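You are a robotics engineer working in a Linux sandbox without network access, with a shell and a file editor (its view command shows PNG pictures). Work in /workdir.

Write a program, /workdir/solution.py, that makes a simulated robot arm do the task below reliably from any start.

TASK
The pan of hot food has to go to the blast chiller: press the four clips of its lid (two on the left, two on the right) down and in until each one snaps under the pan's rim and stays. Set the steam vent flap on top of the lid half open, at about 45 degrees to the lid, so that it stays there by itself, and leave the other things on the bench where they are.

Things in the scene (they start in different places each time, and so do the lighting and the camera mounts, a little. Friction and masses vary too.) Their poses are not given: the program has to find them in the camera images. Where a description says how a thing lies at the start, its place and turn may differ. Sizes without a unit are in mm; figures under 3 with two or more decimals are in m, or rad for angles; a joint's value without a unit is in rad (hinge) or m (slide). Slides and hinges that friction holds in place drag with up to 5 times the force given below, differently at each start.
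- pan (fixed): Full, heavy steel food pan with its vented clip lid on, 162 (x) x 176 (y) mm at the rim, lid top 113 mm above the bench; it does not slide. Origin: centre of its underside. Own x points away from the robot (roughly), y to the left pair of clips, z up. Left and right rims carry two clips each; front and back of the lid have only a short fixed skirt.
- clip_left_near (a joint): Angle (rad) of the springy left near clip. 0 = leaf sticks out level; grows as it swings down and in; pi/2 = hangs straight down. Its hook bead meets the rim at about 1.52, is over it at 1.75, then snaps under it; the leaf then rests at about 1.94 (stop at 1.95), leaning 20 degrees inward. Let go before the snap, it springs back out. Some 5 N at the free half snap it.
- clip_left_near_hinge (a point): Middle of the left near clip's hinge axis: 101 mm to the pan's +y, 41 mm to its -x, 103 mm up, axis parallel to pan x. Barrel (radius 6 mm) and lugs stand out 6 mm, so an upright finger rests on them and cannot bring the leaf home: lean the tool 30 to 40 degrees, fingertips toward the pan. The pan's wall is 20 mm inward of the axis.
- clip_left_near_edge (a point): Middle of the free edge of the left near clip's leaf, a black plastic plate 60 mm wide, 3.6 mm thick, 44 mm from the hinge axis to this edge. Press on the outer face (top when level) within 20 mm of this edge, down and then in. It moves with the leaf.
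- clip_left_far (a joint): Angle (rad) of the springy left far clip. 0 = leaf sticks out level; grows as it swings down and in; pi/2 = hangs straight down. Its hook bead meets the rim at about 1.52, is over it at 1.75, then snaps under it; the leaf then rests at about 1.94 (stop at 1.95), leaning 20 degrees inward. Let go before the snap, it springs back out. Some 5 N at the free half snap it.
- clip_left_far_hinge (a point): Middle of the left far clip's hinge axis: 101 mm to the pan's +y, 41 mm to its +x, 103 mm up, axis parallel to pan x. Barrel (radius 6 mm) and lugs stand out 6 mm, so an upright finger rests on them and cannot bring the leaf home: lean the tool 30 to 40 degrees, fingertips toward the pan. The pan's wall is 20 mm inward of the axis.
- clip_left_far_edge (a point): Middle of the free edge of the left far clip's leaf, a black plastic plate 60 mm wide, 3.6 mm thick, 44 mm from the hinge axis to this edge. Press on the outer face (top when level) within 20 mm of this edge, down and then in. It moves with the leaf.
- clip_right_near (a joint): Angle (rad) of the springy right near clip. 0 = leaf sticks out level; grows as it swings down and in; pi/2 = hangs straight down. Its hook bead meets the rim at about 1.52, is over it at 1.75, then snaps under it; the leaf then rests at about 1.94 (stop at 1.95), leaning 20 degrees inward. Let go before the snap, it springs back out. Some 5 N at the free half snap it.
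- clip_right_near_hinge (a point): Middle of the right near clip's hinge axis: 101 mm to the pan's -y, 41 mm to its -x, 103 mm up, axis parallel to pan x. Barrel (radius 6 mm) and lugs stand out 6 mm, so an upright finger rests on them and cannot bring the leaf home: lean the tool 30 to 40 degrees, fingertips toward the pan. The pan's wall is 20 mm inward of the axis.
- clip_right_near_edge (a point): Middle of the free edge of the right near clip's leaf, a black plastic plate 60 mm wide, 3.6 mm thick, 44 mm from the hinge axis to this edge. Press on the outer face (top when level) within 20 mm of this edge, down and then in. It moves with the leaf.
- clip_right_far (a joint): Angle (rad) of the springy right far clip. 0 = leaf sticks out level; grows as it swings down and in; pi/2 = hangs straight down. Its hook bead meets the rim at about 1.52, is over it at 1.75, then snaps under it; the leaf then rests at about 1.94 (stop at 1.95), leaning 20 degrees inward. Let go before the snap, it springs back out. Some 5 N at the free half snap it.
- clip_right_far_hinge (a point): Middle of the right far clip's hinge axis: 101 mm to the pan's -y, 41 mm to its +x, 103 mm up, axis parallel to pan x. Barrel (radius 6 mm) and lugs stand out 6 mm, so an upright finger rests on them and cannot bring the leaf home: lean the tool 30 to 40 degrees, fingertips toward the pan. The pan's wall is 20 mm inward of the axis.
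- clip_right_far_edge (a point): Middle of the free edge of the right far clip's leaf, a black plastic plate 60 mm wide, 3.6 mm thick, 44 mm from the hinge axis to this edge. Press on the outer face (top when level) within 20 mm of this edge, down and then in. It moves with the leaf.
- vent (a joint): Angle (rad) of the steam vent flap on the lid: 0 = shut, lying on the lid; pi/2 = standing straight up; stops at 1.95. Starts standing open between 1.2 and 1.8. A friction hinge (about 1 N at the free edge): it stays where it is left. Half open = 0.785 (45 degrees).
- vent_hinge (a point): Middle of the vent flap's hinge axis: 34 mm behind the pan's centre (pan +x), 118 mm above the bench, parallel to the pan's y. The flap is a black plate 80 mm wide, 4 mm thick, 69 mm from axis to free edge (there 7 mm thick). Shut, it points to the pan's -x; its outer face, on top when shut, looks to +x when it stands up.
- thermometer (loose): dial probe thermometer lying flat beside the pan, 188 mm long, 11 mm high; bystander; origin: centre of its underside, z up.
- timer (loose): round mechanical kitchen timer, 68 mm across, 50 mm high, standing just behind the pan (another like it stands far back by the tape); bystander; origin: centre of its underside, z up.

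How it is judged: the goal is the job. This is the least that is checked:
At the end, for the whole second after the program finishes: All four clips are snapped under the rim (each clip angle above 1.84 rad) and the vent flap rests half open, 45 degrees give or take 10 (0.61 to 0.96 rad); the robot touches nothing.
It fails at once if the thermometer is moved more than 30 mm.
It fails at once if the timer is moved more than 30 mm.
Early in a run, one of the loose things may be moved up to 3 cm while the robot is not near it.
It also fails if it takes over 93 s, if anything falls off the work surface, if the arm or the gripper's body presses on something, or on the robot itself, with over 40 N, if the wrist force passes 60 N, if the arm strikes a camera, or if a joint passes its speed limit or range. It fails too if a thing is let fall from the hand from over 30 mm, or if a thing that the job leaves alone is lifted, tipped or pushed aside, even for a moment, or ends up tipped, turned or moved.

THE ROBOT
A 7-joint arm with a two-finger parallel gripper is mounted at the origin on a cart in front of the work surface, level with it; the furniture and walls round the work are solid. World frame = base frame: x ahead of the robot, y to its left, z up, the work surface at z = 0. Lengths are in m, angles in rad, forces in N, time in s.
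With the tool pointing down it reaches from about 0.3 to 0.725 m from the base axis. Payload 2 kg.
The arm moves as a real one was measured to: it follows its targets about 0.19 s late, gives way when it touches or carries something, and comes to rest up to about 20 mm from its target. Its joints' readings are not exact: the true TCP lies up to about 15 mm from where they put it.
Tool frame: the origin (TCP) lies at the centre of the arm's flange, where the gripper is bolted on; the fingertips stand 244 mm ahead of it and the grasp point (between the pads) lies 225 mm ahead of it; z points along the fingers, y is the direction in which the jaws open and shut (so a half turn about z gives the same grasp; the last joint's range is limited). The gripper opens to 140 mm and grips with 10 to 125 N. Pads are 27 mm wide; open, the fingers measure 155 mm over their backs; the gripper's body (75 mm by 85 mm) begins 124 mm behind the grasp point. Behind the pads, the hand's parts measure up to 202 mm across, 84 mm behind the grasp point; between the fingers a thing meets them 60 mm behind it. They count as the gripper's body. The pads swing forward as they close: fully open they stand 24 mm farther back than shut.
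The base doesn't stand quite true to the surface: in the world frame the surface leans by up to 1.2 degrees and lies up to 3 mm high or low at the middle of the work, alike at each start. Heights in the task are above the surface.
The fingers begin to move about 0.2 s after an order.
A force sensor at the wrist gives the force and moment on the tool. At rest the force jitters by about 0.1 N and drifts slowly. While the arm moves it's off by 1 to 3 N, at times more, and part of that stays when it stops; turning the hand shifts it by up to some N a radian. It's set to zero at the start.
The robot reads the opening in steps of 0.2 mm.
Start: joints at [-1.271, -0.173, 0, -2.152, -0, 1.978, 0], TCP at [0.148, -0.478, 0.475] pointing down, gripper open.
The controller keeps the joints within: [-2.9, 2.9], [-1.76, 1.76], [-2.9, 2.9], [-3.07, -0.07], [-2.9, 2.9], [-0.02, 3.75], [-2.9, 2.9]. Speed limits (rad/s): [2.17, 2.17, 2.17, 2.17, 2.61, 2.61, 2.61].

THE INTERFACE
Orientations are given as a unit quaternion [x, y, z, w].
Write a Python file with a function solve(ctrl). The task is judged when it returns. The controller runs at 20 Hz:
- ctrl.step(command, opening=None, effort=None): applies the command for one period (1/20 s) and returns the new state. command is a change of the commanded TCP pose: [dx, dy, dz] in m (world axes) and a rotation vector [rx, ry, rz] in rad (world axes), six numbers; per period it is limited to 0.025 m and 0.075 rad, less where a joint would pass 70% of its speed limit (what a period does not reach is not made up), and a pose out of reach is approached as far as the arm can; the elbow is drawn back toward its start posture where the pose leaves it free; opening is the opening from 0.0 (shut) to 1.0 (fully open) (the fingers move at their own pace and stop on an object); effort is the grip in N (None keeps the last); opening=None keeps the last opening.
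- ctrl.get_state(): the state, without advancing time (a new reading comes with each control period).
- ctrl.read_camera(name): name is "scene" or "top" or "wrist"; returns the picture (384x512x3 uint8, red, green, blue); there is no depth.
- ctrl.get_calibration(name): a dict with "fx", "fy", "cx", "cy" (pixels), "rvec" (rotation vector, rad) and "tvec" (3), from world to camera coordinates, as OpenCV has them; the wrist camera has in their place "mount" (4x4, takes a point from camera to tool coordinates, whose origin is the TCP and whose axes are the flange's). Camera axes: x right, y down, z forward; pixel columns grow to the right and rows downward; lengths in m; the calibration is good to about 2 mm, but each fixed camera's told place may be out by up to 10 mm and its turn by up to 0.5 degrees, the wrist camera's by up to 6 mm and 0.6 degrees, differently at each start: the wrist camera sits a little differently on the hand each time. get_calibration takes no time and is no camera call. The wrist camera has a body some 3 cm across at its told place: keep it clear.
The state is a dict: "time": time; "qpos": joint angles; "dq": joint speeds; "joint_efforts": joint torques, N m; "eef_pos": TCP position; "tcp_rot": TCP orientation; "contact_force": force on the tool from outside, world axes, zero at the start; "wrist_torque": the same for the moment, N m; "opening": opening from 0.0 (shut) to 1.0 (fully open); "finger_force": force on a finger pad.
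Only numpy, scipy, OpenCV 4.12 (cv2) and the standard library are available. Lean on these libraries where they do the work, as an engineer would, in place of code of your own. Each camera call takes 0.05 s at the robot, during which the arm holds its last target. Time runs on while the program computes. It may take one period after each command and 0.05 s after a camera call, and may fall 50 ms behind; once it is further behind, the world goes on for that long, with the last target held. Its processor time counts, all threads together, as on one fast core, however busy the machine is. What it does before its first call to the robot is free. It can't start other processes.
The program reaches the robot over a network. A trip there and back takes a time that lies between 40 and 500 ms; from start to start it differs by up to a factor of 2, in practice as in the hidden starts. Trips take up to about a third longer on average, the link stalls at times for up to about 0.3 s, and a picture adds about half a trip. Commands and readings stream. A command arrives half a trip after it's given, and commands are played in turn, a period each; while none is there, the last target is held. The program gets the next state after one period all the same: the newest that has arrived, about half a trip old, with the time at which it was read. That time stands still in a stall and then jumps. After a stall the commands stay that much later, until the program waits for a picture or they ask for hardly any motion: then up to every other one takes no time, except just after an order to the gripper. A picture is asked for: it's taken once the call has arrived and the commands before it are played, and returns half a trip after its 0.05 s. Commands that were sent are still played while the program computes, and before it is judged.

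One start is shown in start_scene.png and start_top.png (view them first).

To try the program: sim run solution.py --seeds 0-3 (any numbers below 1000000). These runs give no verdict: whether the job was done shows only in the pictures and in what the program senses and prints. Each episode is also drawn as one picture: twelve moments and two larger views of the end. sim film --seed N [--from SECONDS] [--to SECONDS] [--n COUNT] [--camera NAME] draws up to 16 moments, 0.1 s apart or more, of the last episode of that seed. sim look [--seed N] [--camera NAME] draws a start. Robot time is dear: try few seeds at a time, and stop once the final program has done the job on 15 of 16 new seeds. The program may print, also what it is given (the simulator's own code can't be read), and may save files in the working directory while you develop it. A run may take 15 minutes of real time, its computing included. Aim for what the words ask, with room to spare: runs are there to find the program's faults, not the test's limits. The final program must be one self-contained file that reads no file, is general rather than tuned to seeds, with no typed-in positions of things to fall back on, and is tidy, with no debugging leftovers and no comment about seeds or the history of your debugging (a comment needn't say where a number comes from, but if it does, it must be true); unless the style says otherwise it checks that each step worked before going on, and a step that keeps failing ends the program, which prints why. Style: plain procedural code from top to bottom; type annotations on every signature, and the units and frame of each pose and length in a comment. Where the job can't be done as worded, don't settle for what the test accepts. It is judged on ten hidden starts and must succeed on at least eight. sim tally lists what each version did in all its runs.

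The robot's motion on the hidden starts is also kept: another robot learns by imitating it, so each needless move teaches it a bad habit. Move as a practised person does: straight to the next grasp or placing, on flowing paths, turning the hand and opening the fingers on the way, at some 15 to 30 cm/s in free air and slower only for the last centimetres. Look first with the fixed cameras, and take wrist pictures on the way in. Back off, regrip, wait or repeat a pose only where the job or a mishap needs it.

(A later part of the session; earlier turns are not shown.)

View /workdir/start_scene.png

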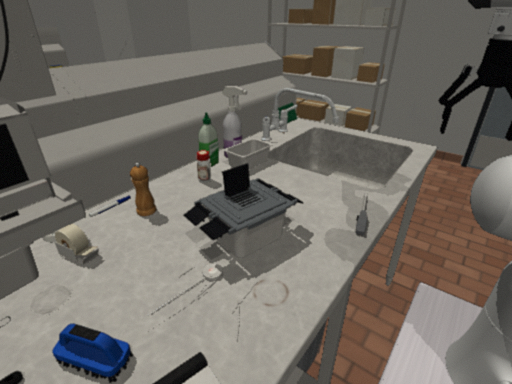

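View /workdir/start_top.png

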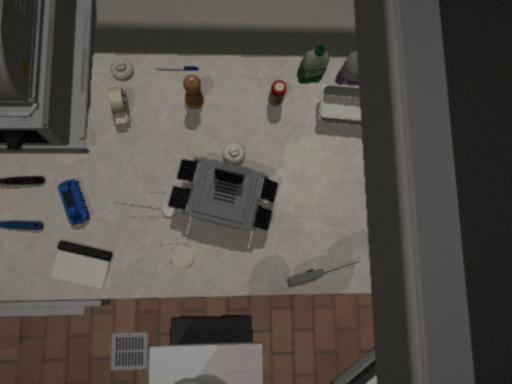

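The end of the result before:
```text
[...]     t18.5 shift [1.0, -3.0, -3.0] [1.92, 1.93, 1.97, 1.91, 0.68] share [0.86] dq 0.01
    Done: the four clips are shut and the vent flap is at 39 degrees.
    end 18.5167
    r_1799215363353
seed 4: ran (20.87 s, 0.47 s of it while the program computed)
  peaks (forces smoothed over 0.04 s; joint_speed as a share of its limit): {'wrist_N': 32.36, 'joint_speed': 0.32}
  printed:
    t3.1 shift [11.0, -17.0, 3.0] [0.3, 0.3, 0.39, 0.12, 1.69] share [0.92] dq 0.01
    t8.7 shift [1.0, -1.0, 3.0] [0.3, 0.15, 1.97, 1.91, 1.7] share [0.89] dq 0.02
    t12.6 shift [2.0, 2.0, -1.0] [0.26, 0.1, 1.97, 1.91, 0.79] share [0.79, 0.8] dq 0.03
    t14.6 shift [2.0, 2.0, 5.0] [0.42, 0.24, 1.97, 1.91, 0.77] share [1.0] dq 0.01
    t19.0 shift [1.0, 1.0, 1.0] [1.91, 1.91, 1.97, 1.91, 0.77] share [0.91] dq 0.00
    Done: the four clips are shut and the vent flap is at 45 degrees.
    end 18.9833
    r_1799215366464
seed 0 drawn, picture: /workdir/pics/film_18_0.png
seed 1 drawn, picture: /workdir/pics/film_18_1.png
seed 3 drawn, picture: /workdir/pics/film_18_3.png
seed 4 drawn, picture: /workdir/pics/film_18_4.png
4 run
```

```bash
cd /workdir; cat > v.py <<'E'
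from an import *
np.set_printoptions(precision=2)
o=[]
for k in range(-int(sys.argv[1]),0):
    L=load(k)
    if len(L['looks'])<5: print('short');continue
    r=[x for x in L['log'] if x[0] in(3,4)];res=[]
    for pan in(L['looks'][1][4],L['looks'][2][4]):
        p=np.array([transform(np.linalg.inv(pan)@tool_in_world(x[1])@TIP_IN_TOOL,(0,-HALF_GAP,0))-(VENT_X,0,VENT_Z) for x in r]);rad=np.hypot(p[:,0],p[:,2])
        a=np.arctan2(p[:,2],-p[:,0])-np.arcsin(.002/rad);i=a.argmin();res+=[np.degrees(a[i]),rad[i]*1000]
    F=(r[i][1]['contact_force']-r[0][1]['contact_force'])@pan[:3,:3]
    # scene-camera angle
    c=L['scene_c'];W=make_pose(Rotation.from_rotvec(c['rvec']),c['tvec'])
    print(k,'implied/r',np.array(res),'seen',np.degrees([l[5][4] for l in L['looks'][2:]]),'F',F,'ff %.1f'%max(x[1]['finger_force'] for x in r),'mount',(L['looks'][0][6]['mount']-L['wrist_c']['mount'])[:3,3]*1000)
    im,s,p0,j0,p,j,lens=L['looks'][2];o.append(overlay(im,lens,np.linalg.inv(tool_in_world(s))@p,j,4)[400:1250,200:850])
sheet(o,4)
E
python3 v.py 6; python3 an.py -1 3 4 5 6| cut -c1-150; python3 v.py 4 >/dev/null
```

View /workdir/a.png

```text
-6 implied/r [47.96 50.99 47.6  51.4 ] seen [49.77 50.42 49.68] F [5.18 2.91 1.29] ff 2.3 mount [-1.01  2.32  3.49]
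-5 implied/r [48.24 51.01 39.01 52.83] seen [38.   38.82 39.2 ] F [15.07 -2.16  1.58] ff 5.2 mount [-0.32  0.52  1.83]
-4 implied/r [45.44 51.16 41.37 51.32] seen [38.96 38.18 39.11] F [8.94 1.88 5.57] ff 5.2 mount [-0.32  0.52  1.83]
-3 implied/r [46.17 53.37 43.77 54.18] seen [47.06 46.59 46.57] F [5.82 2.51 3.67] ff 3.2 mount [-2.91 -3.54  0.01]
-2 implied/r [45.3  51.08 45.7  51.76] seen [45.48 44.11 44.35] F [3.67 4.17 5.13] ff 3.3 mount [ 0.73  0.73 -5.55]
-1 implied/r [44.   52.27 44.39 53.72] seen [37.44 40.96 41.55 41.71] F [6.11 0.85 6.53] ff 4.8 mount [-3.77  2.06  0.87]
2.925 0.01 [ 502.5 -179.6  115.3]
7.8417 0.03 [ 503.4 -180.4  118.8]
11.8583 0.03 [ 505.2 -177.9  117.5]
14.7167 0.03 [ 504.6 -177.7  117.6]
16.6167 0.01 [ 508.4 -172.2  124.5]
20.975 0.01 [ 507.8 -172.2  123.9]
3 8.01 [ 18.9 -53.1 189.9] [ 24.1 -53.2 184.7] rot [ 1.2 -0.7  0.8] trim [ 0.1 -0.2  0.5] F [ 1.6 -0.3  0.2]
3 8.11 [ 20.5 -45.7 187.4] [ 24.1 -53.3 184.7] rot [ 2.4 -0.5  0.8] trim [-0.7  0.   1.3] F [1.9 0.  0.1]
3 8.21 [ 20.6 -36.  183.9] [ 24.  -53.3 184.6] rot [ 3.9 -0.3  0.9] trim [-1.4  0.5  2. ] F [ 1.5 -0.7  0.5]
3 8.31 [ 18.8 -27.4 180.8] [ 23.7 -51.9 184.3] rot [4.3 0.1 0.8] trim [-2.1  0.9  2.7] F [ 1.4 -1.7  0.3]
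3 8.41 [ 16.  -19.4 178. ] [ 23.2 -46.3 183.8] rot [3.6 0.4 0.7] trim [-2.7  1.2  3.4] F [ 1.6 -1.5  0.4]
3 8.51 [ 12.2 -12.1 175.6] [ 21.7 -35.5 182.4] rot [2.2 0.8 0.6] trim [-3.1  1.4  3.8] F [1.4 0.5 0.1]
3 8.61 [  4.5  -6.3 174. ] [ 18.8 -22.8 179.9] rot [1.1 1.1 0.6] trim [-3.2  1.4  3.9] F [ 2.  -0.3 -0.7]
3 8.71 [ -4.6  -2.5 172.5] [ 14.5 -11.6 176.8] rot [0.5 1.5 0.5] trim [-3.5  1.3  3.8] F [2.1 0.2 0.3]
3 8.81 [-12.5  -0.3 170.9] [  9.5  -3.9 174.1] rot [0.3 1.8 0.4] trim [-3.8  0.9  3.7] F [ 2.2  0.5 -0.5]
3 8.91 [-18.8   0.3 168.9] [  3.    0.3 171.9] rot [0.1 1.8 0.3] trim [-4.2  0.3  3.8] F [ 2.2 -0.4 -0.1]
3 9.01 [-24.4   0.1 166.6] [ -0.    1.4 171.1] rot [-0.2  1.   0.1] trim [-4.3 -0.1  3.9] F [ 6.1 -2.  -0.5]
3 9.11 [-29.4  -0.  164. ] [ -2.5   1.4 170.7] rot [-0.3  0.1  0. ] trim [-4.3 -0.1  3.9] F [ 6.5 -1.1 -1.2]
3 9.21 [-33.6  -0.  161. ] [ -7.2   1.3 170. ] rot [-0.5 -0.4  0. ] trim [-4.3 -0.1  3.9] F [ 6.4 -0.8 -0.7]
3 9.31 [-37.2   0.  158.1] [-11.8   1.4 169.1] rot [-0.7 -0.8  0.1] trim [-4.3 -0.1  3.9] F [ 8.  -0.5 -1. ]
3 9.41 [-40.1  -0.  155.5] [-14.7   1.4 168.1] rot [-0.7 -1.2  0.1] trim [-4.3 -0.1  3.9] F [7.5 0.1 0.6]
3 9.51 [-42.5  -0.  153.1] [-17.9   1.4 166.9] rot [-0.8 -1.5  0.1] trim [-4.3 -0.1  3.9] F [7.6 0.4 0.9]
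3 9.61 [-44.5  -0.  151. ] [-21.1   1.5 165.6] rot [-0.8 -1.6  0.1] trim [-4.3 -0.1  3.9] F [7.7 0.2 2.2]
3 9.71 [-46.2  -0.  149.3] [-24.    1.5 164.1] rot [-0.9 -1.7  0.1] trim [-4.3 -0.1  3.9] F [7.1 0.2 2.2]
3 9.81 [-47.8  -0.  147.6] [-26.2   1.6 162.8] rot [-0.9 -1.8  0.1] trim [-4.3 -0.1  3.9] F [7.3 0.2 3.2]
3 9.91 [-49.4   0.  145.9] [-27.8   1.6 161.8] rot [-0.9 -1.9  0.1] trim [-4.3 -0.1  3.9] F [7.2 0.3 3.7]
3 10.01 [-51.2   0.  144.2] [-28.9   1.7 161.1] rot [-0.8 -2.1  0.1] trim [-4.3 -0.1  3.9] F [7.2 0.2 3.9]
3 10.11 [-52.9   0.  142.4] [-29.9   1.7 160.3] rot [-0.8 -2.2  0.1] trim [-4.3 -0.1  3.9] F [7.1 0.5 4.7]
3 10.21 [-54.8   0.  140.6] [-31.    1.8 159.4] rot [-0.8 -2.3  0.1] trim [-4.3 -0.1  3.9] F [7.4 0.5 4.7]
3 10.31 [-56.6   0.  138.7] [-31.9   1.8 158.7] rot [-0.8 -2.4  0.1] trim [-4.3 -0.1  3.9] F [7.9 0.1 5.2]
3 10.41 [-58.6   0.  136.7] [-32.8   1.9 157.9] rot [-0.7 -2.5  0. ] trim [-4.3 -0.1  3.9] F [7.5 0.4 5.8]
3 10.51 [-60.6   0.  134.8] [-33.7   2.  157. ] rot [-0.7 -2.7  0. ] trim [-4.3 -0.1  3.9] F [7.9 0.5 6.2]
4 10.61 [-61.1  -0.1 134.1] [-34.6   2.  156.2] rot [-0.7 -2.8  0. ] trim [-4.  -0.1  3.6] F [8.2 0.2 6.5]
4 10.71 [-57.2  -0.8 137. ] [-35.6   2.1 155.3] rot [-0.7 -3.  -0. ] trim [-3.5 -0.1  3.2] F [7.9 0.2 7.3]
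4 10.81 [-49.3  -1.9 143.5] [-37.    2.1 154. ] rot [-0.6 -3.  -0. ] trim [-3.  -0.1  2.7] F [7.8 0.3 7. ]
4 10.91 [-40.6  -2.2 151.9] [-37.1   2.  153.9] rot [-0.6 -3.1 -0. ] trim [-2.6 -0.1  2.4] F [8.  1.5 6.2]
4 11.01 [-33.   -1.2 160.9] [-36.8   2.  154.1] rot [-0.5 -3.1 -0.1] trim [-2.2 -0.1  2. ] F [6.5 2.1 2.2]
4 11.11 [-26.6   1.2 170.3] [-36.6   1.9 154.5] rot [-0.5 -3.  -0.1] trim [-1.9 -0.1  1.8] F [ 4.2  1.1 -0.2]
4 11.21 [-20.9   4.4 180.7] [-37.5   0.9 156.4] rot [-0.5 -2.2 -0.2] trim [-1.7 -0.   1.5] F [ 1.1  0.1 -1.1]
4 11.31 [-17.7   7.2 188.2] [-36.8  -0.3 161.1] rot [-0.5 -1.5 -0.4] trim [-1.5 -0.   1.3] F [ 1.2 -0.9 -1. ]
4 11.41 [-17.   8. 190.] [-32.    0.6 169.4] rot [-0.5 -1.2 -0.4] trim [-1.4 -0.   1.2] F [ 2.1 -0.9 -1.3]
4 11.51 [-17.   8. 190.] [-26.4   3.1 178.9] rot [-0.4 -1.2 -0.2] trim [-1.4 -0.   1.2] F [ 2.  -0.2 -0.5]
4 11.61 [-17.   8. 190.] [-22.    5.8 186.2] rot [-0.4 -1.2  0.1] trim [-1.4 -0.   1.2] F [ 1.7 -0.3  0.8]
5 11.97 [-17.8   4.8 190.3] [-21.1   4.  188.6] rot [-0.3 -1.   0.2] trim [-1.4 -0.   1.2] F [ 2.   0.  -0.4]
5 12.07 [-17.5   4.3 182.2] [-21.2   3.9 188.1] rot [-0.3 -0.9  0.1] trim [-0.8  0.1  1.4] F [ 2.2 -0.3 -0.5]
5 12.17 [-16.6   3.7 172.1] [-21.2   3.9 187.9] rot [-0.3 -0.9  0.1] trim [-0.3  0.2  1.4] F [ 1.9 -0.2 -0.2]
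5 12.27 [-15.3   3.1 163.5] [-21.6   3.9 186.6] rot [-0.2 -0.8  0.1] trim [0.3 0.3 1.4] F [ 1.3 -0.2  0.4]
5 12.37 [-13.4   2.5 156.4] [-23.1   3.6 181.8] rot [-0.2 -0.3  0. ] trim [1.  0.4 1.4] F [1.5 0.1 0.5]
5 12.47 [-11.    1.8 150.6] [-24.3   3.1 174. ] rot [-0.1  0.4 -0.1] trim [2.  0.6 1.4] F [1.1 0.3 0.3]
5 12.57 [ -8.2   1.2 146.4] [-23.2   2.6 165.1] rot [-0.1  0.8 -0.2] trim [3.2 0.7 1.5] F [ 1.3  0.6 -0.1]
5 12.67 [ -5.2   0.5 144.2] [-21.2   2.3 156.5] rot [ 0.   1.1 -0.3] trim [4.3 0.8 1.8] F [ 1.4 -0.6 -0.6]
5 12.77 [ -2.2  -0.1 143.5] [-18.8   2.  149.4] rot [ 0.1  1.1 -0.4] trim [5.5 0.8 2.1] F [ 1.4  0.  -0.4]
5 12.87 [  2.1  -0.3 144.7] [-15.8   1.8 144.8] rot [ 0.2  1.1 -0.4] trim [6.5 0.8 2.7] F [ 1.5 -0.5 -0.5]
5 12.97 [  7.3  -0.3 147. ] [-12.1   1.6 142.9] rot [ 0.2  1.  -0.5] trim [7.4 0.8 3.3] F [ 1.9 -0.5 -0.1]
5 13.07 [ 12.1  -0.1 149.5] [ -7.7   1.5 143.3] rot [ 0.3  0.8 -0.6] trim [7.9 0.7 3.8] F [ 1.7  0.2 -0.3]
5 13.17 [ 15.8  -0.  151.6] [ -1.6   1.7 145.5] rot [ 0.3  0.4 -0.6] trim [8.  0.5 3.9] F [ 1.1 -0.3 -0. ]
5 13.27 [ 18.1  -0.  153. ] [  5.4   1.9 148.6] rot [ 0.4 -0.1 -0.6] trim [8.1 0.2 3.6] F [ 1.1 -0.3 -0.5]
5 13.37 [ 19.4   0.  153.8] [ 12.    2.3 151.5] rot [ 0.4 -0.5 -0.5] trim [ 8.2 -0.2  3.3] F [ 1.6 -0.1 -0.1]
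5 13.47 [ 20.7   0.  154.5] [ 17.    2.4 153.3] rot [ 0.3 -0.8 -0.5] trim [ 8.4 -0.5  3.1] F [-1.9 -0.1  2. ]
6 13.57 [ 18.2  -0.1 154.6] [ 16.8   2.4 153.2] rot [ 0.3 -0.6 -0.5] trim [ 7.2 -0.5  2.7] F [-1.9 -0.1  0.7]
6 13.67 [ 10.4  -0.4 154.9] [ 16.8   2.4 153.1] rot [ 0.2 -0.4 -0.4] trim [ 6.3 -0.4  2.3] F [-1.5 -0.1  0.4]
6 13.77 [  2.8   0.2 155.5] [ 16.7   2.4 153. ] rot [ 0.2 -0.3 -0.4] trim [ 5.4 -0.3  2. ] F [-1.1  0.   0.9]
6 13.87 [ -3.8   1.5 159. ] [ 16.6   2.4 153. ] rot [ 0.2 -0.3 -0.4] trim [ 4.7 -0.3  1.7] F [-0.1 -0.2  0.8]
6 13.97 [-10.9   3.5 168.4] [ 16.2   2.5 152.7] rot [ 0.2 -0.3 -0.4] trim [ 4.1 -0.3  1.5] F [ 1.4 -0.4  0.3]
6 14.07 [-15.4   6.  181. ] [ 13.7   2.9 152.1] rot [ 0.2 -0.2 -0.3] trim [ 3.5 -0.2  1.3] F [ 1.8 -0.  -0.5]
6 14.17 [-17.    8.  189.9] [  9.5   3.9 154.1] rot [ 0.2 -0.1 -0.2] trim [ 3.  -0.2  1.1] F [ 1.8 -0.1 -0.8]
6 14.27 [-17.   8. 190.] [  3.7   5.4 161.7] rot [0.1 0.  0.1] trim [ 2.8 -0.2  1. ] F [ 1.5 -0.9 -1.4]
6 14.37 [-17.   8. 190.] [ -0.8   7.2 173.8] rot [ 0.  -0.1  0.4] trim [ 2.8 -0.2  1. ] F [ 1.3 -0.1  0. ]
6 14.47 [-17.   8. 190.] [ -3.4   8.5 184.4] rot [-0.  -0.4  0.5] trim [ 2.8 -0.2  1. ] F [1.7 0.  1.1]
```

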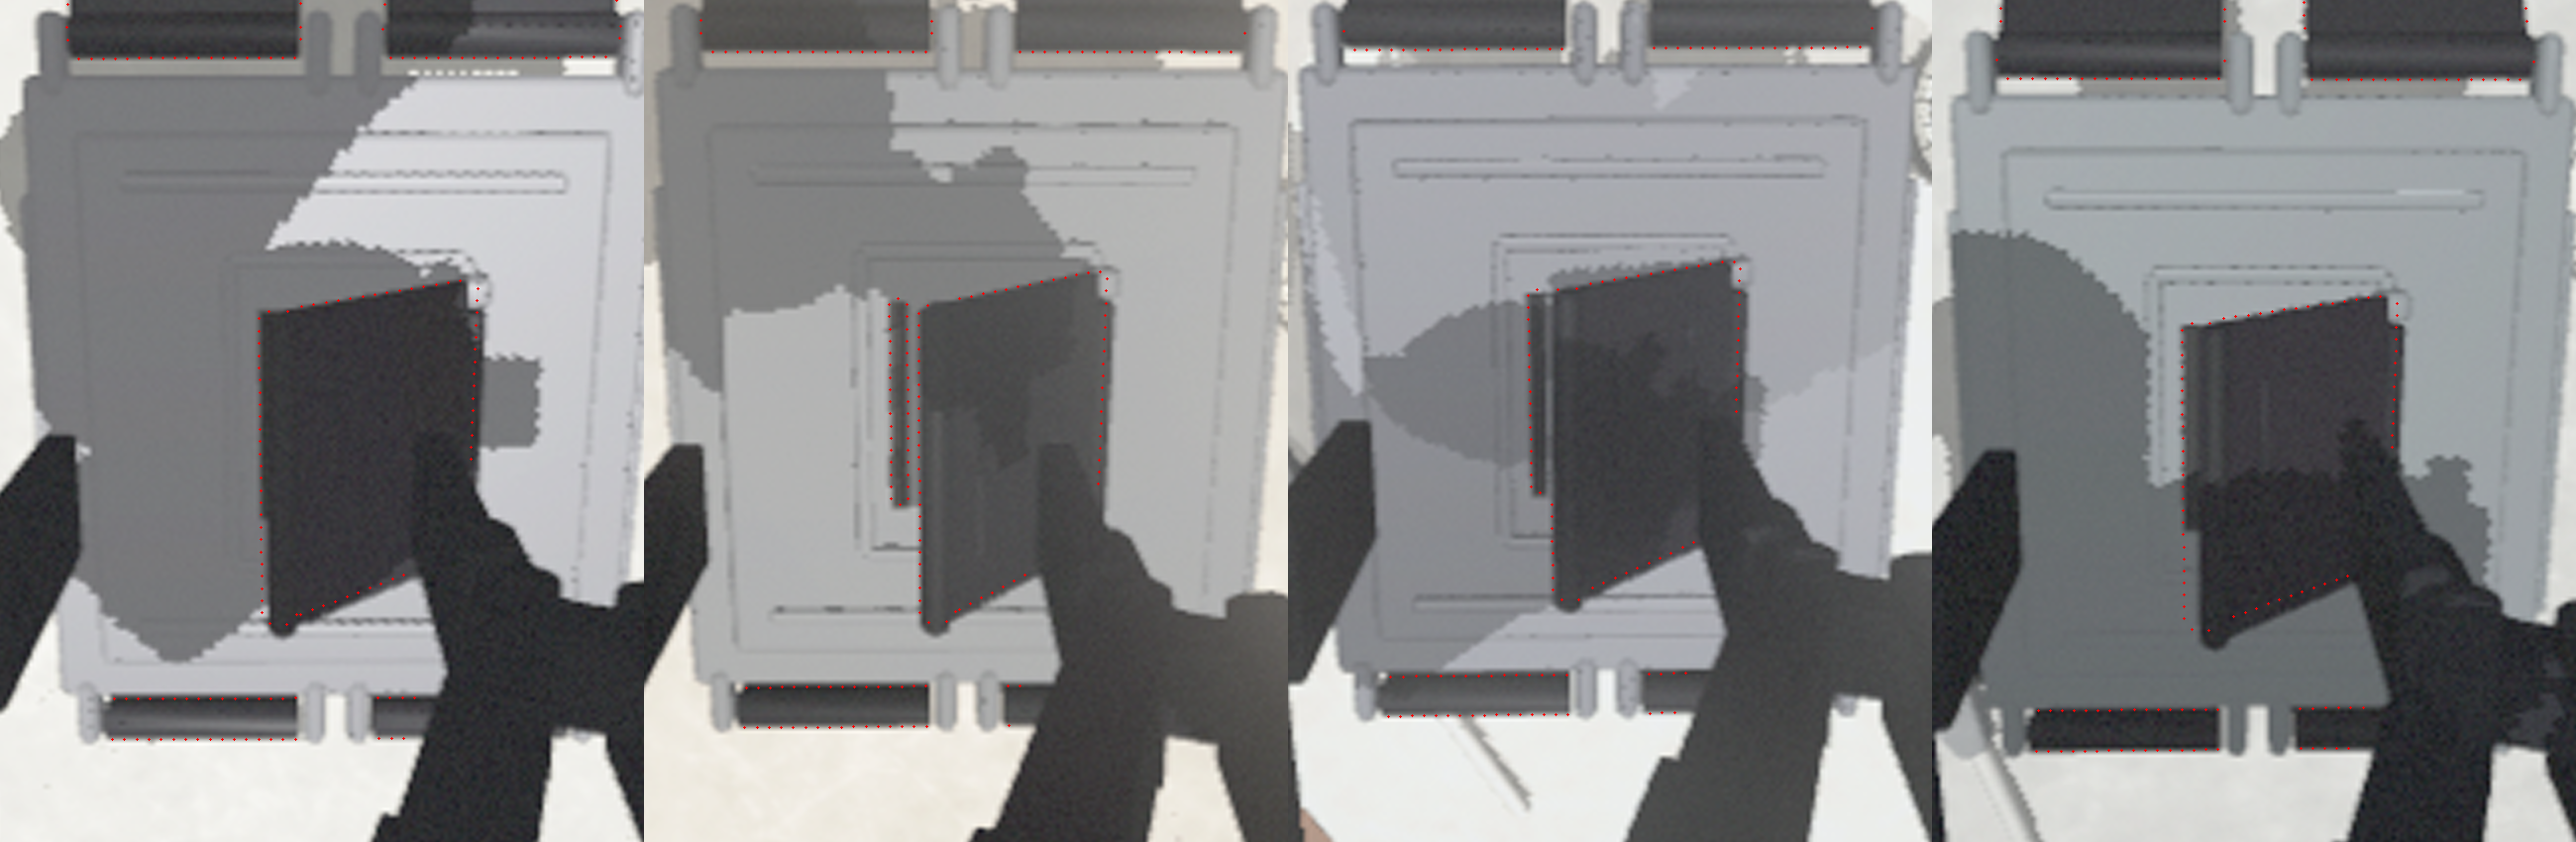

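```bash
cd /workdir; python3 - <<'E'
from ed import ed
ed(
("""BLACK, GREY, HAND = 1, 2, 3  # its outline is fitted / lighter, hides others / black, hides others
""","""BLACK = 1  # its outline is fitted where it lies against GREY
GREY = 2  # plain and lighter, as is the background
SLOT = 3  # its outline is fitted where it lies against the GRILLE
GRILLE = 4  # the lid round the slots: too striped to find another outline against
HAND = 5  # only hides the other parts
"""),
("""PAN_SHADES = [BLACK] * 8 + [GREY] + [BLACK] * 7
JOINT_PARTS = ([0], [1], [2], [3], [14, 15])""","""SLOT_FIELD = box((SLOT_X0 - 0.010, SLOT_X0 + 4 * SLOT_PITCH + 0.006), span(SLOT_HALF_LENGTH + 0.004), (LID_Z,))
PAN_SHADES = [BLACK] * 8 + [GREY, GRILLE] + [SLOT] * 5 + [BLACK] * 3
JOINT_PARTS = ([0], [1], [2], [3], [15, 16, 17])"""),
("the lid, five slots, the flap and its lip","the lid, its grille, five slots and the flap's three parts"),
("[LID] + SLOTS","[LID, SLOT_FIELD] + SLOTS"),
("if shade == BLACK]\n","if shade in (BLACK, SLOT)]\n"),
("""    seen &= np.array([GREY] + shades)[lookup(labels, points + 2 * normals, 0)] == GREY""","""    behind = np.array([GREY] + shades)[lookup(labels, points + 2 * normals, 0)]
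    seen &= behind == np.where(np.array(shades)[owner] == SLOT, GRILLE, GREY)"""),
("-1 if shade == BLACK else","-1 if shade in (BLACK, SLOT) else"),
("def span(",'''def rod(radius: float, half_length: float) -> np.ndarray:
    """Points (m) round both ends of a cylinder that lies along x."""
    return np.array([(x, radius * np.cos(a), radius * np.sin(a))
                     for x in span(half_length) for a in np.arange(12) * np.pi / 6])


def span('''),
("""BARREL = np.array([(x, BARREL_RADIUS * np.cos(a), BARREL_RADIUS * np.sin(a))
                   for x in span(LEAF_HALF_WIDTH) for a in np.arange(12) * np.pi / 6])
""","BARREL = rod(BARREL_RADIUS, LEAF_HALF_WIDTH)\n"),
("""FLAP = [box((0, -FLAP_LENGTH), span(FLAP_HALF_WIDTH), span(FLAP_HALF_THICK)),
        box((-LIP_START, -FLAP_LENGTH), span(FLAP_HALF_WIDTH), (-FLAP_HALF_THICK, LIP_OUT))]""",
"""FLAP = [rod(PIN_RADIUS, PIN_HALF_WIDTH)[:, [1, 0, 2]],
        box((-PIN_RADIUS, -LIP_CENTRE), span(PLATE_HALF_WIDTH), span(FLAP_HALF_THICK)),
        rod(LIP_RADIUS, LIP_HALF_WIDTH)[:, [1, 0, 2]] + (-LIP_CENTRE, 0, LIP_OUT)]"""),
("""FLAP_HALF_WIDTH, FLAP_LENGTH, FLAP_HALF_THICK = 0.038, 0.069, 0.002
LIP_START, LIP_OUT = 0.063, 0.004  # the flap's thick edge: from the axis, out of its plane
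""","""FLAP_LENGTH, FLAP_HALF_THICK, PLATE_HALF_WIDTH = 0.069, 0.002, 0.038
PIN_RADIUS, PIN_HALF_WIDTH = 0.004, 0.030  # the flap's black hinge barrel
LIP_RADIUS, LIP_HALF_WIDTH = 0.0035, 0.040  # the flap's thick edge
LIP_CENTRE, LIP_OUT = 0.0655, 0.001  # its centre: from the axis, and out of the flap's plane
"""),
("(y < FLAP_HALF_WIDTH)","(y < LIP_HALF_WIDTH)"),
)
E
cat > geo2.py <<'E'
from an import *
import re
np.set_printoptions(precision=2)
src=open('solution.py').read();blk=compile(src[src.index('TIP_IN_TOOL = '):src.index('def pan_parts')],'b','exec')
names=['LEAF_LENGTH','BARREL_RADIUS','SLOT_X0','SLOT_HALF_LENGTH','LID_Z','PLATE_HALF_WIDTH','FLAP_HALF_THICK','PIN_RADIUS','LIP_RADIUS','LIP_HALF_WIDTH','LIP_CENTRE','LIP_OUT']
V=[];J=[]
for k in(-6,-4,-3,-2):
    L=load(k);l=L['looks'];a=len(J)
    J+=[l[3][5][0],l[3][5][1],l[0][5][2],l[0][5][3],l[1][5][4],l[3][5][4],1.94]
    for i,ix in enumerate(([0,1,2,3,4],[0,1,6,6,4],[0,1,6,6,5],[0,1,6,6,5],[6,6,6,6,5])):
        im,s,p0,j0,p,j,lens=l[i];V.append((im,lens,np.linalg.inv(tool_in_world(s))@p,np.array(ix)+a,tool_in_world(s)))
    J[a:a+2]=np.clip(l[1][5][:2],0,1)
J=np.array(J);g0=np.array([getattr(S,n) for n in names]);N=len(names);X=np.zeros(N+6*len(V)+len(J))
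H=[[project(transform(np.linalg.inv(v[1]['mount']),p),v[1]) for p in hand_parts(HALF_GAP,TIP_Z)] for v in V]
def setg(X):
    for n,v in zip(names,g0+X[:N]*.001):setattr(S,n,v)
    exec(blk,S.__dict__)
def draw(X,i):
    im,c,pt,ix,T=V[i];a=X[N+6*i:][:6]*[.001,.001,.001,.005,.005,.005];j=(J+X[-len(J):]*.02)[ix]
    P=pt@make_pose(Rotation.from_rotvec(a[3:]),a[:3]);M=np.linalg.inv(c['mount'])@P
    return [project(transform(M,p),c) for p in S.pan_parts(j)]+H[i],P,j
for reach in(3,2,1.5):
    O=[];setg(X)
    for i,v in enumerate(V):
        sh=draw(X,i)[0];ow,w,n=outline(sh,PAN_SHADES+[HAND]*7,(384,512));p=w@np.vstack(sh);g=find_edges(log_grey(v[0]),p,n,reach);k=np.isfinite(g)
        O.append((w[k],n[k],(p+n*g[:,None])[k]))
    def fn(X):
        setg(X);return np.concatenate([((w@np.vstack(draw(X,i)[0])-t)*n).sum(1) for i,(w,n,t) in enumerate(O)]+[X*.1])
    s=least_squares(fn,X,loss='cauchy',f_scale=.5,max_nfev=8);X=s.x
setg(X);print(dict(zip(names,(g0*1000+X[:N]).round(2).tolist())),np.median(abs(s.fun)))
o=[]
for i,v in enumerate(V):
    _,P,j=draw(X,i);print(transform(v[4]@P,LID_CENTRE)*1000,np.degrees(Rotation.from_matrix((v[4]@P)[:3,:3]).as_euler('xyz')),j,np.degrees(j[4]))
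    o.append(overlay(v[0],v[1],P,j,3))
sheet([x[:,130:630] for x in o[5:15]])
E
OMP_NUM_THREADS=1 python3 geo2.py
```

View /workdir/a.png

```text
{'LEAF_LENGTH': 44.48, 'BARREL_RADIUS': 6.7, 'SLOT_X0': -20.16, 'SLOT_HALF_LENGTH': 29.94, 'LID_Z': 113.94, 'PLATE_HALF_WIDTH': 38.88, 'FLAP_HALF_THICK': 1.65, 'PIN_RADIUS': 3.95, 'LIP_RADIUS': 4.13, 'LIP_HALF_WIDTH': 38.94, 'LIP_CENTRE': 68.53, 'LIP_OUT': 0.83} 0.21995246002555685
[616.11 -94.07 117.49] [ -0.39  -1.57 -16.13] [0.57 0.36 0.35 0.22 1.6 ] 91.42686780570692
[615.85 -94.88 120.02] [ -1.12  -1.6  -16.3 ] [0.57 0.36 1.92 1.92 1.6 ] 91.42686780570692
[617.71 -89.87 121.11] [ -1.11  -1.83 -15.91] [0.57 0.36 1.92 1.92 0.91] 52.182304337228295
[619.74 -90.56 127.35] [ -0.79  -3.79 -15.88] [0.57 0.36 1.92 1.92 0.91] 52.182304337228295
[616.61 -86.16 121.03] [ -0.53  -2.1  -15.69] [1.92 1.92 1.92 1.92 0.91] 52.182304337228295
[ 534.63 -152.89  116.2 ] [-1.   -0.38 24.97] [0.01 0.23 0.19 0.12 1.63] 93.15980267690932
[ 532.24 -152.7   116.84] [-2.61 -0.58 25.07] [0.01 0.23 1.94 1.94 1.63] 93.15980267690932
[ 534.46 -150.25  119.97] [-2.49 -0.84 25.34] [0.01 0.23 1.94 1.94 0.76] 43.26695359769548
[ 535.99 -144.45  123.57] [-0.31 -2.24 25.76] [0.01 0.23 1.94 1.94 0.76] 43.26695359769548
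[ 535.44 -144.81  123.04] [-0.62 -1.83 25.67] [1.94 1.94 1.94 1.94 0.76] 43.26695359769548
[623.15 -68.13 118.1 ] [-0.33 -0.57  5.53] [0.15 0.21 0.45 0.15 1.52] 87.28132022385668
[622.95 -69.22 119.15] [-2.22 -0.96  5.4 ] [0.15 0.21 1.92 1.92 1.52] 87.28132022385668
[624.86 -65.   121.31] [-1.7  -1.21  5.68] [0.15 0.21 1.92 1.92 0.85] 48.94886231720508
[626.24 -62.81 124.9 ] [-1.56 -2.42  5.97] [0.15 0.21 1.92 1.92 0.85] 48.94886231720508
[625.76 -61.34 124.78] [-1.35 -2.22  5.92] [1.92 1.92 1.92 1.92 0.85] 48.94886231720508
[ 512.39 -225.3   116.01] [  0.16  -1.47 -35.85] [0.34 0.2  0.45 0.11 1.68] 96.43297563500693
[ 513.98 -225.64  118.59] [ -0.83  -1.38 -36.  ] [0.34 0.2  1.93 1.93 1.68] 96.43297563500693
[ 516.1  -223.4   118.87] [ -0.71  -1.83 -35.75] [0.34 0.2  1.93 1.93 0.83] 47.593163208432934
[ 517.09 -222.1   121.64] [ -0.2   -2.64 -35.62] [0.34 0.2  1.93 1.93 0.83] 47.593163208432934
[ 518.39 -219.76  123.18] [  0.26  -2.51 -35.63] [1.93 1.93 1.93 1.93 0.83] 47.593163208432934
```

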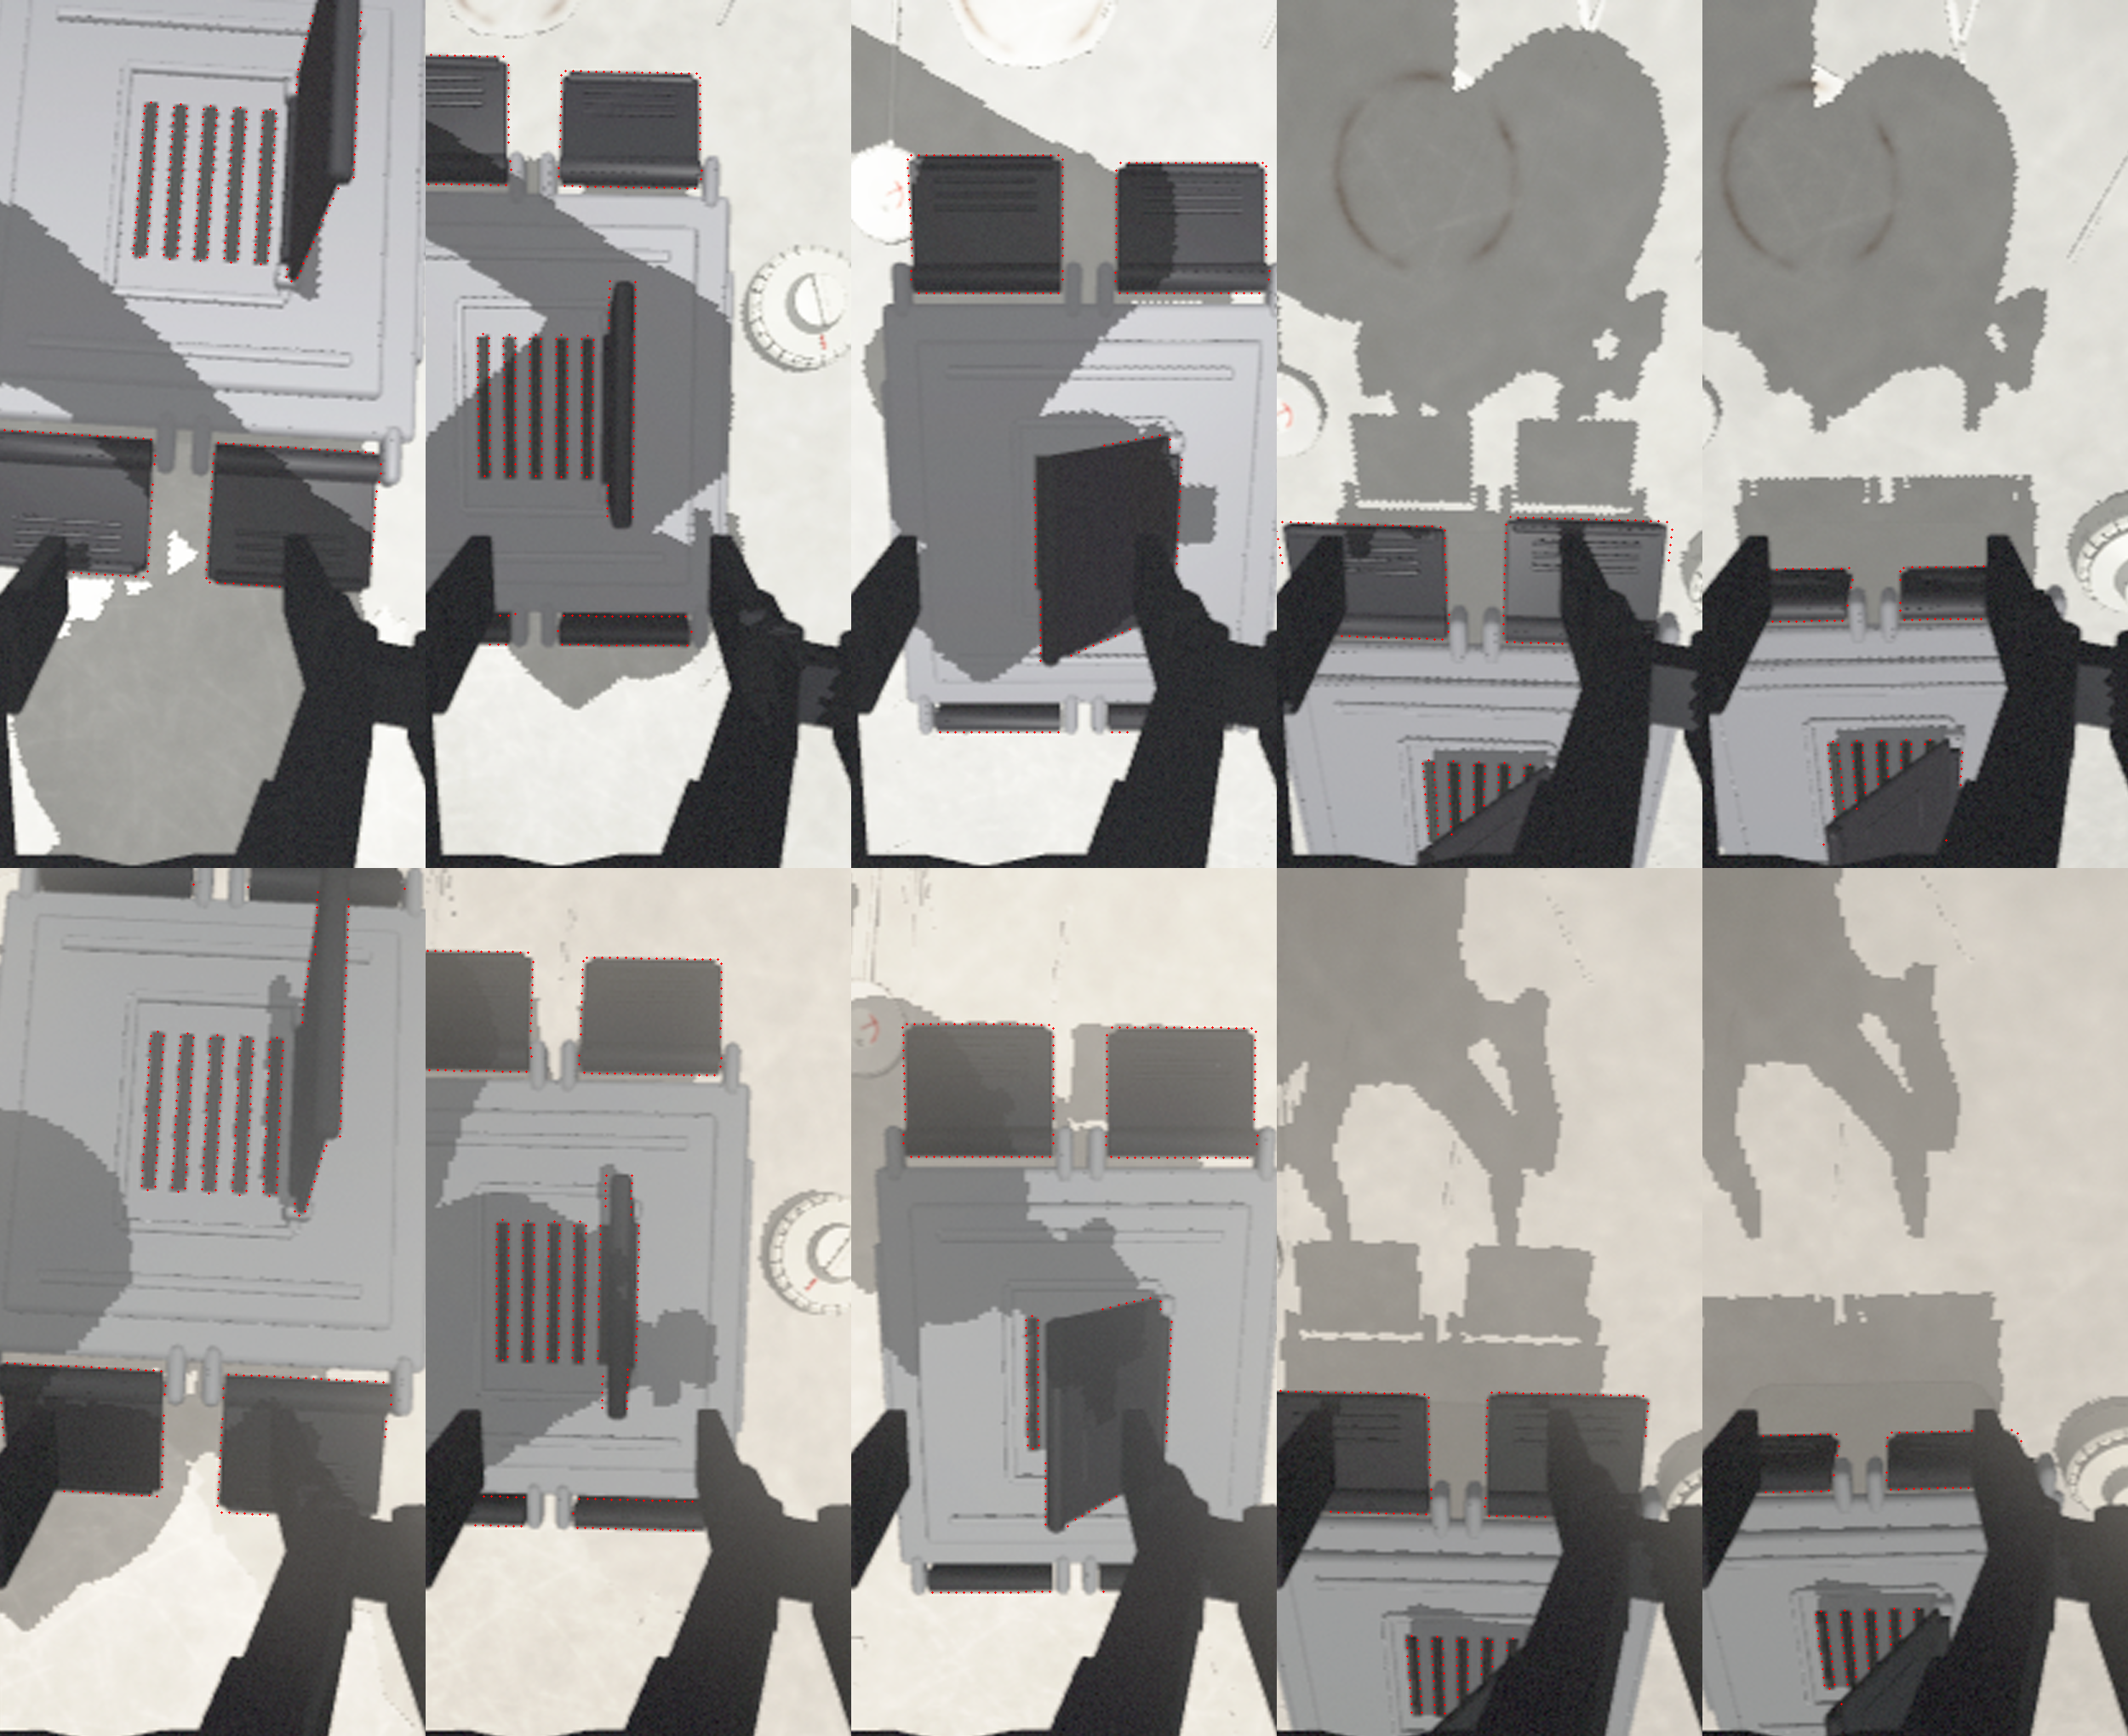

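```bash
cd /workdir; python3 - <<'E'
s=open('hook.py').read()
s=s.replace("    print('t%.1f'","    if a and 4 in a[0]: _L['mid']=ctrl.c.read_camera('scene')\n    print('t%.1f'")
open('hook.py','w').write(s)
from ed import ed
ed(
("""FLAP_LENGTH, FLAP_HALF_THICK, PLATE_HALF_WIDTH = 0.069, 0.002, 0.038
""","""FLAP_HALF_WIDTH, FLAP_LENGTH, FLAP_HALF_THICK = 0.039, 0.069, 0.002
"""),
("""LIP_RADIUS, LIP_HALF_WIDTH = 0.0035, 0.040  # the flap's thick edge
LIP_CENTRE, LIP_OUT = 0.0655, 0.001  # its centre: from the axis, and out of the flap's plane
""","""LIP_RADIUS = 0.0035  # the flap's thick free edge
"""),
("-LIP_CENTRE), span(PLATE_HALF_WIDTH)","-FLAP_LENGTH), span(FLAP_HALF_WIDTH)"),
("LIP_HALF_WIDTH)[:, [1, 0, 2]] + (-LIP_CENTRE, 0, LIP_OUT)","FLAP_HALF_WIDTH)[:, [1, 0, 2]] - (FLAP_LENGTH, 0, 0)"),
("(y < LIP_HALF_WIDTH)","(y < FLAP_HALF_WIDTH)"),
("0.083, 0.090, 0.113","0.083, 0.090, 0.1135"),
("""    x, z = on_flap(job["joints"][VENT], FLAP_LENGTH, 0.0)
    goal_x, goal_z = on_flap(VENT_GOAL, FLAP_LENGTH, -2 * FLAP_HALF_THICK)
""","""    (x, z), (goal_x, goal_z) = (np.subtract(on_flap(angle, FLAP_LENGTH, -FLAP_HALF_THICK), (LIP_RADIUS, 0))
                                for angle in (job["joints"][VENT], VENT_GOAL))  # the front of the lip
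"""),
)
E
cat > rp.py <<'E'
from an import *
np.set_printoptions(precision=2)
for k in range(-int(sys.argv[1]),0):
    L=load(k);print(k)
    for i,(im,s,p0,j0,p,j,lens) in enumerate(L['looks']):
        T=tool_in_world(s);g=j0.copy()
        for q in range(4):
            if j[q]>1.3:g[q]=1.94
        if j[4]<1.1 and g[4]>1.1:g[4]=.785
        pt,jj,sh=fit_pan(im,lens,np.linalg.inv(T)@p0,g,48 if i==0 else 20)
        print('  ',(transform(T@pt,LID_CENTRE)-transform(p,LID_CENTRE))*1000,jj,'%.1f'%np.degrees(jj[4]),round(sh,2))
E
python3 rp.py 6; sim run dev.py --seeds 132,146,111,156
```

```text
-6
   [ 0.01 -0.04 -0.24] [0.3  0.3  0.3  0.27 1.62] 92.6 0.97
   [ 0.09  0.04 -0.02] [0.55 0.34 1.94 1.91 1.61] 92.4 0.93
   [-0.09 -0.12 -0.01] [0.53 0.29 1.94 1.94 0.91] 52.0 0.94
   [ 0.17  0.44 -0.62] [0.65 0.45 1.94 1.94 0.87] 49.8 0.95
   [-0.33 -1.05 -1.1 ] [1.89 1.9  1.94 1.94 0.88] 50.5 0.95
-5
   [ 0.21 -0.28  0.63] [0.3  0.3  0.38 0.35 1.65] 94.6 1.0
   [ 0.17 -0.22 -0.18] [-0.02  0.2   1.96  1.91  1.64] 94.1 0.95
   [-0.25 -0.13 -0.21] [-0.15  0.15  1.94  1.94  0.74] 42.3 0.97
   [ 0.04 -0.03 -0.71] [0.06 0.3  1.94 1.94 0.66] 38.0 1.0
   [ 0.17 -0.71 -1.06] [1.89 1.89 1.94 1.94 1.53] 87.9 0.69
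-4
   [ 0.16 -0.2   0.35] [0.3  0.3  0.38 0.26 1.64] 94.1 0.98
   [ 0.15 -0.19 -0.14] [-0.02  0.19  1.97  1.91  1.64] 93.8 0.93
   [ 0.06 -0.04 -0.35] [-0.14  0.15  1.94  1.94  0.74] 42.6 0.95
   [ 0.07 -0.92 -5.98] [ 0.04 -0.09  1.94  1.94  0.68] 39.0 0.81
   [ 0.25 -0.82 -1.12] [1.93 1.93 1.94 1.94 1.52] 87.2 0.68
-3
   [ 0.03  0.03 -0.35] [0.3  0.3  0.42 0.11 1.54] 88.3 0.96
   [-0.06 -0.19 -0.48] [0.11 0.18 1.94 1.93 1.56] 89.1 0.92
   [-0.02 -0.12  0.1 ] [0.05 0.12 1.94 1.94 0.85] 48.7 0.94
   [ 0.03 -0.08 -0.6 ] [0.2  0.26 1.94 1.94 0.82] 47.1 0.99
   [ 0.03 -0.15 -0.52] [1.9  1.9  1.94 1.94 0.82] 46.9 0.97
-2
   [ 0.02 -0.02 -0.26] [0.3  0.3  0.4  0.15 1.7 ] 97.2 0.99
   [-0.07 -0.23 -0.15] [0.31 0.15 1.97 1.91 1.7 ] 97.5 0.94
   [-0.01 -0.11  0.06] [0.27 0.11 1.94 1.94 0.83] 47.6 0.91
   [ 0.03 -0.02 -0.52] [0.42 0.25 1.94 1.94 0.79] 45.5 1.0
   [-0.51 -0.7  -1.32] [1.91 1.92 1.94 1.94 0.76] 43.8 0.96
-1
   [ 0.04  0.02 -0.45] [0.3  0.3  0.24 0.35 1.54] 88.1 0.96
   [ 0.07  0.12 -0.24] [0.44 0.51 1.94 1.94 1.55] 88.8 0.94
   [-0.16  0.2   0.03] [0.41 0.48 1.94 1.94 0.79] 45.2 0.96
   [-0.7   0.12 -1.05] [0.4  0.48 0.83 1.94 0.8 ] 45.9 0.95
   [ 0.03  0.02 -0.86] [0.72 0.73 1.94 1.94 0.74] 42.1 0.99
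   [-0.96 -1.92 -2.04] [1.92 1.92 1.94 1.94 0.75] 43.0 0.95
seed 132: ran (19.94 s, 0.46 s of it while the program computed)
  peaks (forces smoothed over 0.04 s; joint_speed as a share of its limit): {'wrist_N': 30.77, 'joint_speed': 0.49}
  printed:
    t3.8 shift [-4.0, -5.0, 4.0] [0.3, 0.3, 0.33, 0.5, 1.75] share [0.97] dq 0.03
    t8.8 shift [-2.0, -3.0, 3.0] [0.46, 0.32, 1.94, 1.93, 1.75] share [0.95] dq 0.03
    t12.4 shift [2.0, 3.0, 1.0] [0.42, 0.27, 1.94, 1.93, 0.88] share [0.96] dq 0.01
    t14.1 shift [2.0, 4.0, 5.0] [0.5, 0.41, 1.94, 1.93, 0.88] share [1.0] dq 0.02
    t18.2 shift [-0.0, -0.0, -2.0] [1.9, 1.9, 1.94, 1.93, 0.84] share [0.97] dq 0.01
    Done: the four clips are shut and the vent flap is at 50 degrees.
    end 18.1833
    r_1799215514734
seed 146: ran (19.62 s, 0.46 s of it while the program computed)
  peaks (forces smoothed over 0.04 s; joint_speed as a share of its limit): {'wrist_N': 24.18, 'joint_speed': 0.4}
  printed:
    t2.8 shift [-7.0, -15.0, 0.0] [0.3, 0.3, -0.05, 0.34, 1.55] share [0.65] dq 0.01
    t7.8 shift [9.0, -4.0, 2.0] [0.49, 0.02, 1.92, 1.94, 1.33] share [0.91] dq 0.03
    t11.7 shift [2.0, 2.0, 2.0] [0.48, -0.04, 1.92, 1.94, 0.85] share [0.98] dq 0.03
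    t13.6 shift [3.0, 6.0, 5.0] [0.67, 0.06, 1.92, 1.94, 0.85] share [0.93] dq 0.01
    t17.9 shift [-1.0, -2.0, -3.0] [1.91, 1.91, 1.92, 1.94, 0.8] share [0.97] dq 0.01
    Done: the four clips are shut and the vent flap is at 49 degrees.
    end 17.85
    r_1799215513913
seed 111: ran (19.58 s, 0.44 s of it while the program computed)
  peaks (forces smoothed over 0.04 s; joint_speed as a share of its limit): {'wrist_N': 33.12, 'joint_speed': 0.4}
  printed:
    t2.9 shift [0.0, -6.0, 3.0] [0.3, 0.3, 0.36, 0.48, 1.4] share [0.98] dq 0.05
    t8.1 shift [-1.0, -1.0, 1.0] [0.41, -0.01, 1.94, 1.93, 1.4] share [0.95] dq 0.04
    t12.2 shift [3.0, 2.0, 1.0] [0.4, -0.09, 1.94, 1.93, 0.74] share [0.95] dq 0.01
    t13.9 shift [4.0, 4.0, 4.0] [0.54, 0.04, 1.94, 1.93, 0.74] share [1.0] dq 0.02
    t17.9 shift [-0.0, -1.0, -2.0] [1.9, 1.91, 1.94, 1.93, 0.73] share [0.93] dq 0.02
    Done: the four clips are shut and the vent flap is at 42 degrees.
    end 17.8667
    r_1799215512332
seed 156: ran (19.9 s, 0.44 s of it while the program computed)
  peaks (forces smoothed over 0.04 s; joint_speed as a share of its limit): {'wrist_N': 24.57, 'joint_speed': 0.34}
  printed:
    t2.9 shift [-5.0, -2.0, 3.0] [0.3, 0.3, 0.47, 0.33, 1.37] share [0.98] dq 0.01
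    t7.8 shift [-0.0, -1.0, 3.0] [0.09, 0.41, 1.94, 1.94, 1.39] share [0.92] dq 0.03
    t12.0 shift [2.0, 2.0, -1.0] [0.01, 0.37, 1.94, 1.94, 0.8] share [0.95] dq 0.03
    t13.9 shift [1.0, 2.0, 4.0] [0.16, 0.47, 1.94, 1.94, 0.8] share [0.99] dq 0.01
    t18.1 shift [-1.0, -0.0, -2.0] [1.89, 1.9, 1.94, 1.94, 0.78] share [0.98] dq 0.00
    Done: the four clips are shut and the vent flap is at 46 degrees.
    end 18.1417
    r_1799215512648
seed 111 drawn, picture: /workdir/pics/film_22_111.png
seed 132 drawn, picture: /workdir/pics/film_22_132.png
seed 146 drawn, picture: /workdir/pics/film_22_146.png
seed 156 drawn, picture: /workdir/pics/film_22_156.png
4 run
```

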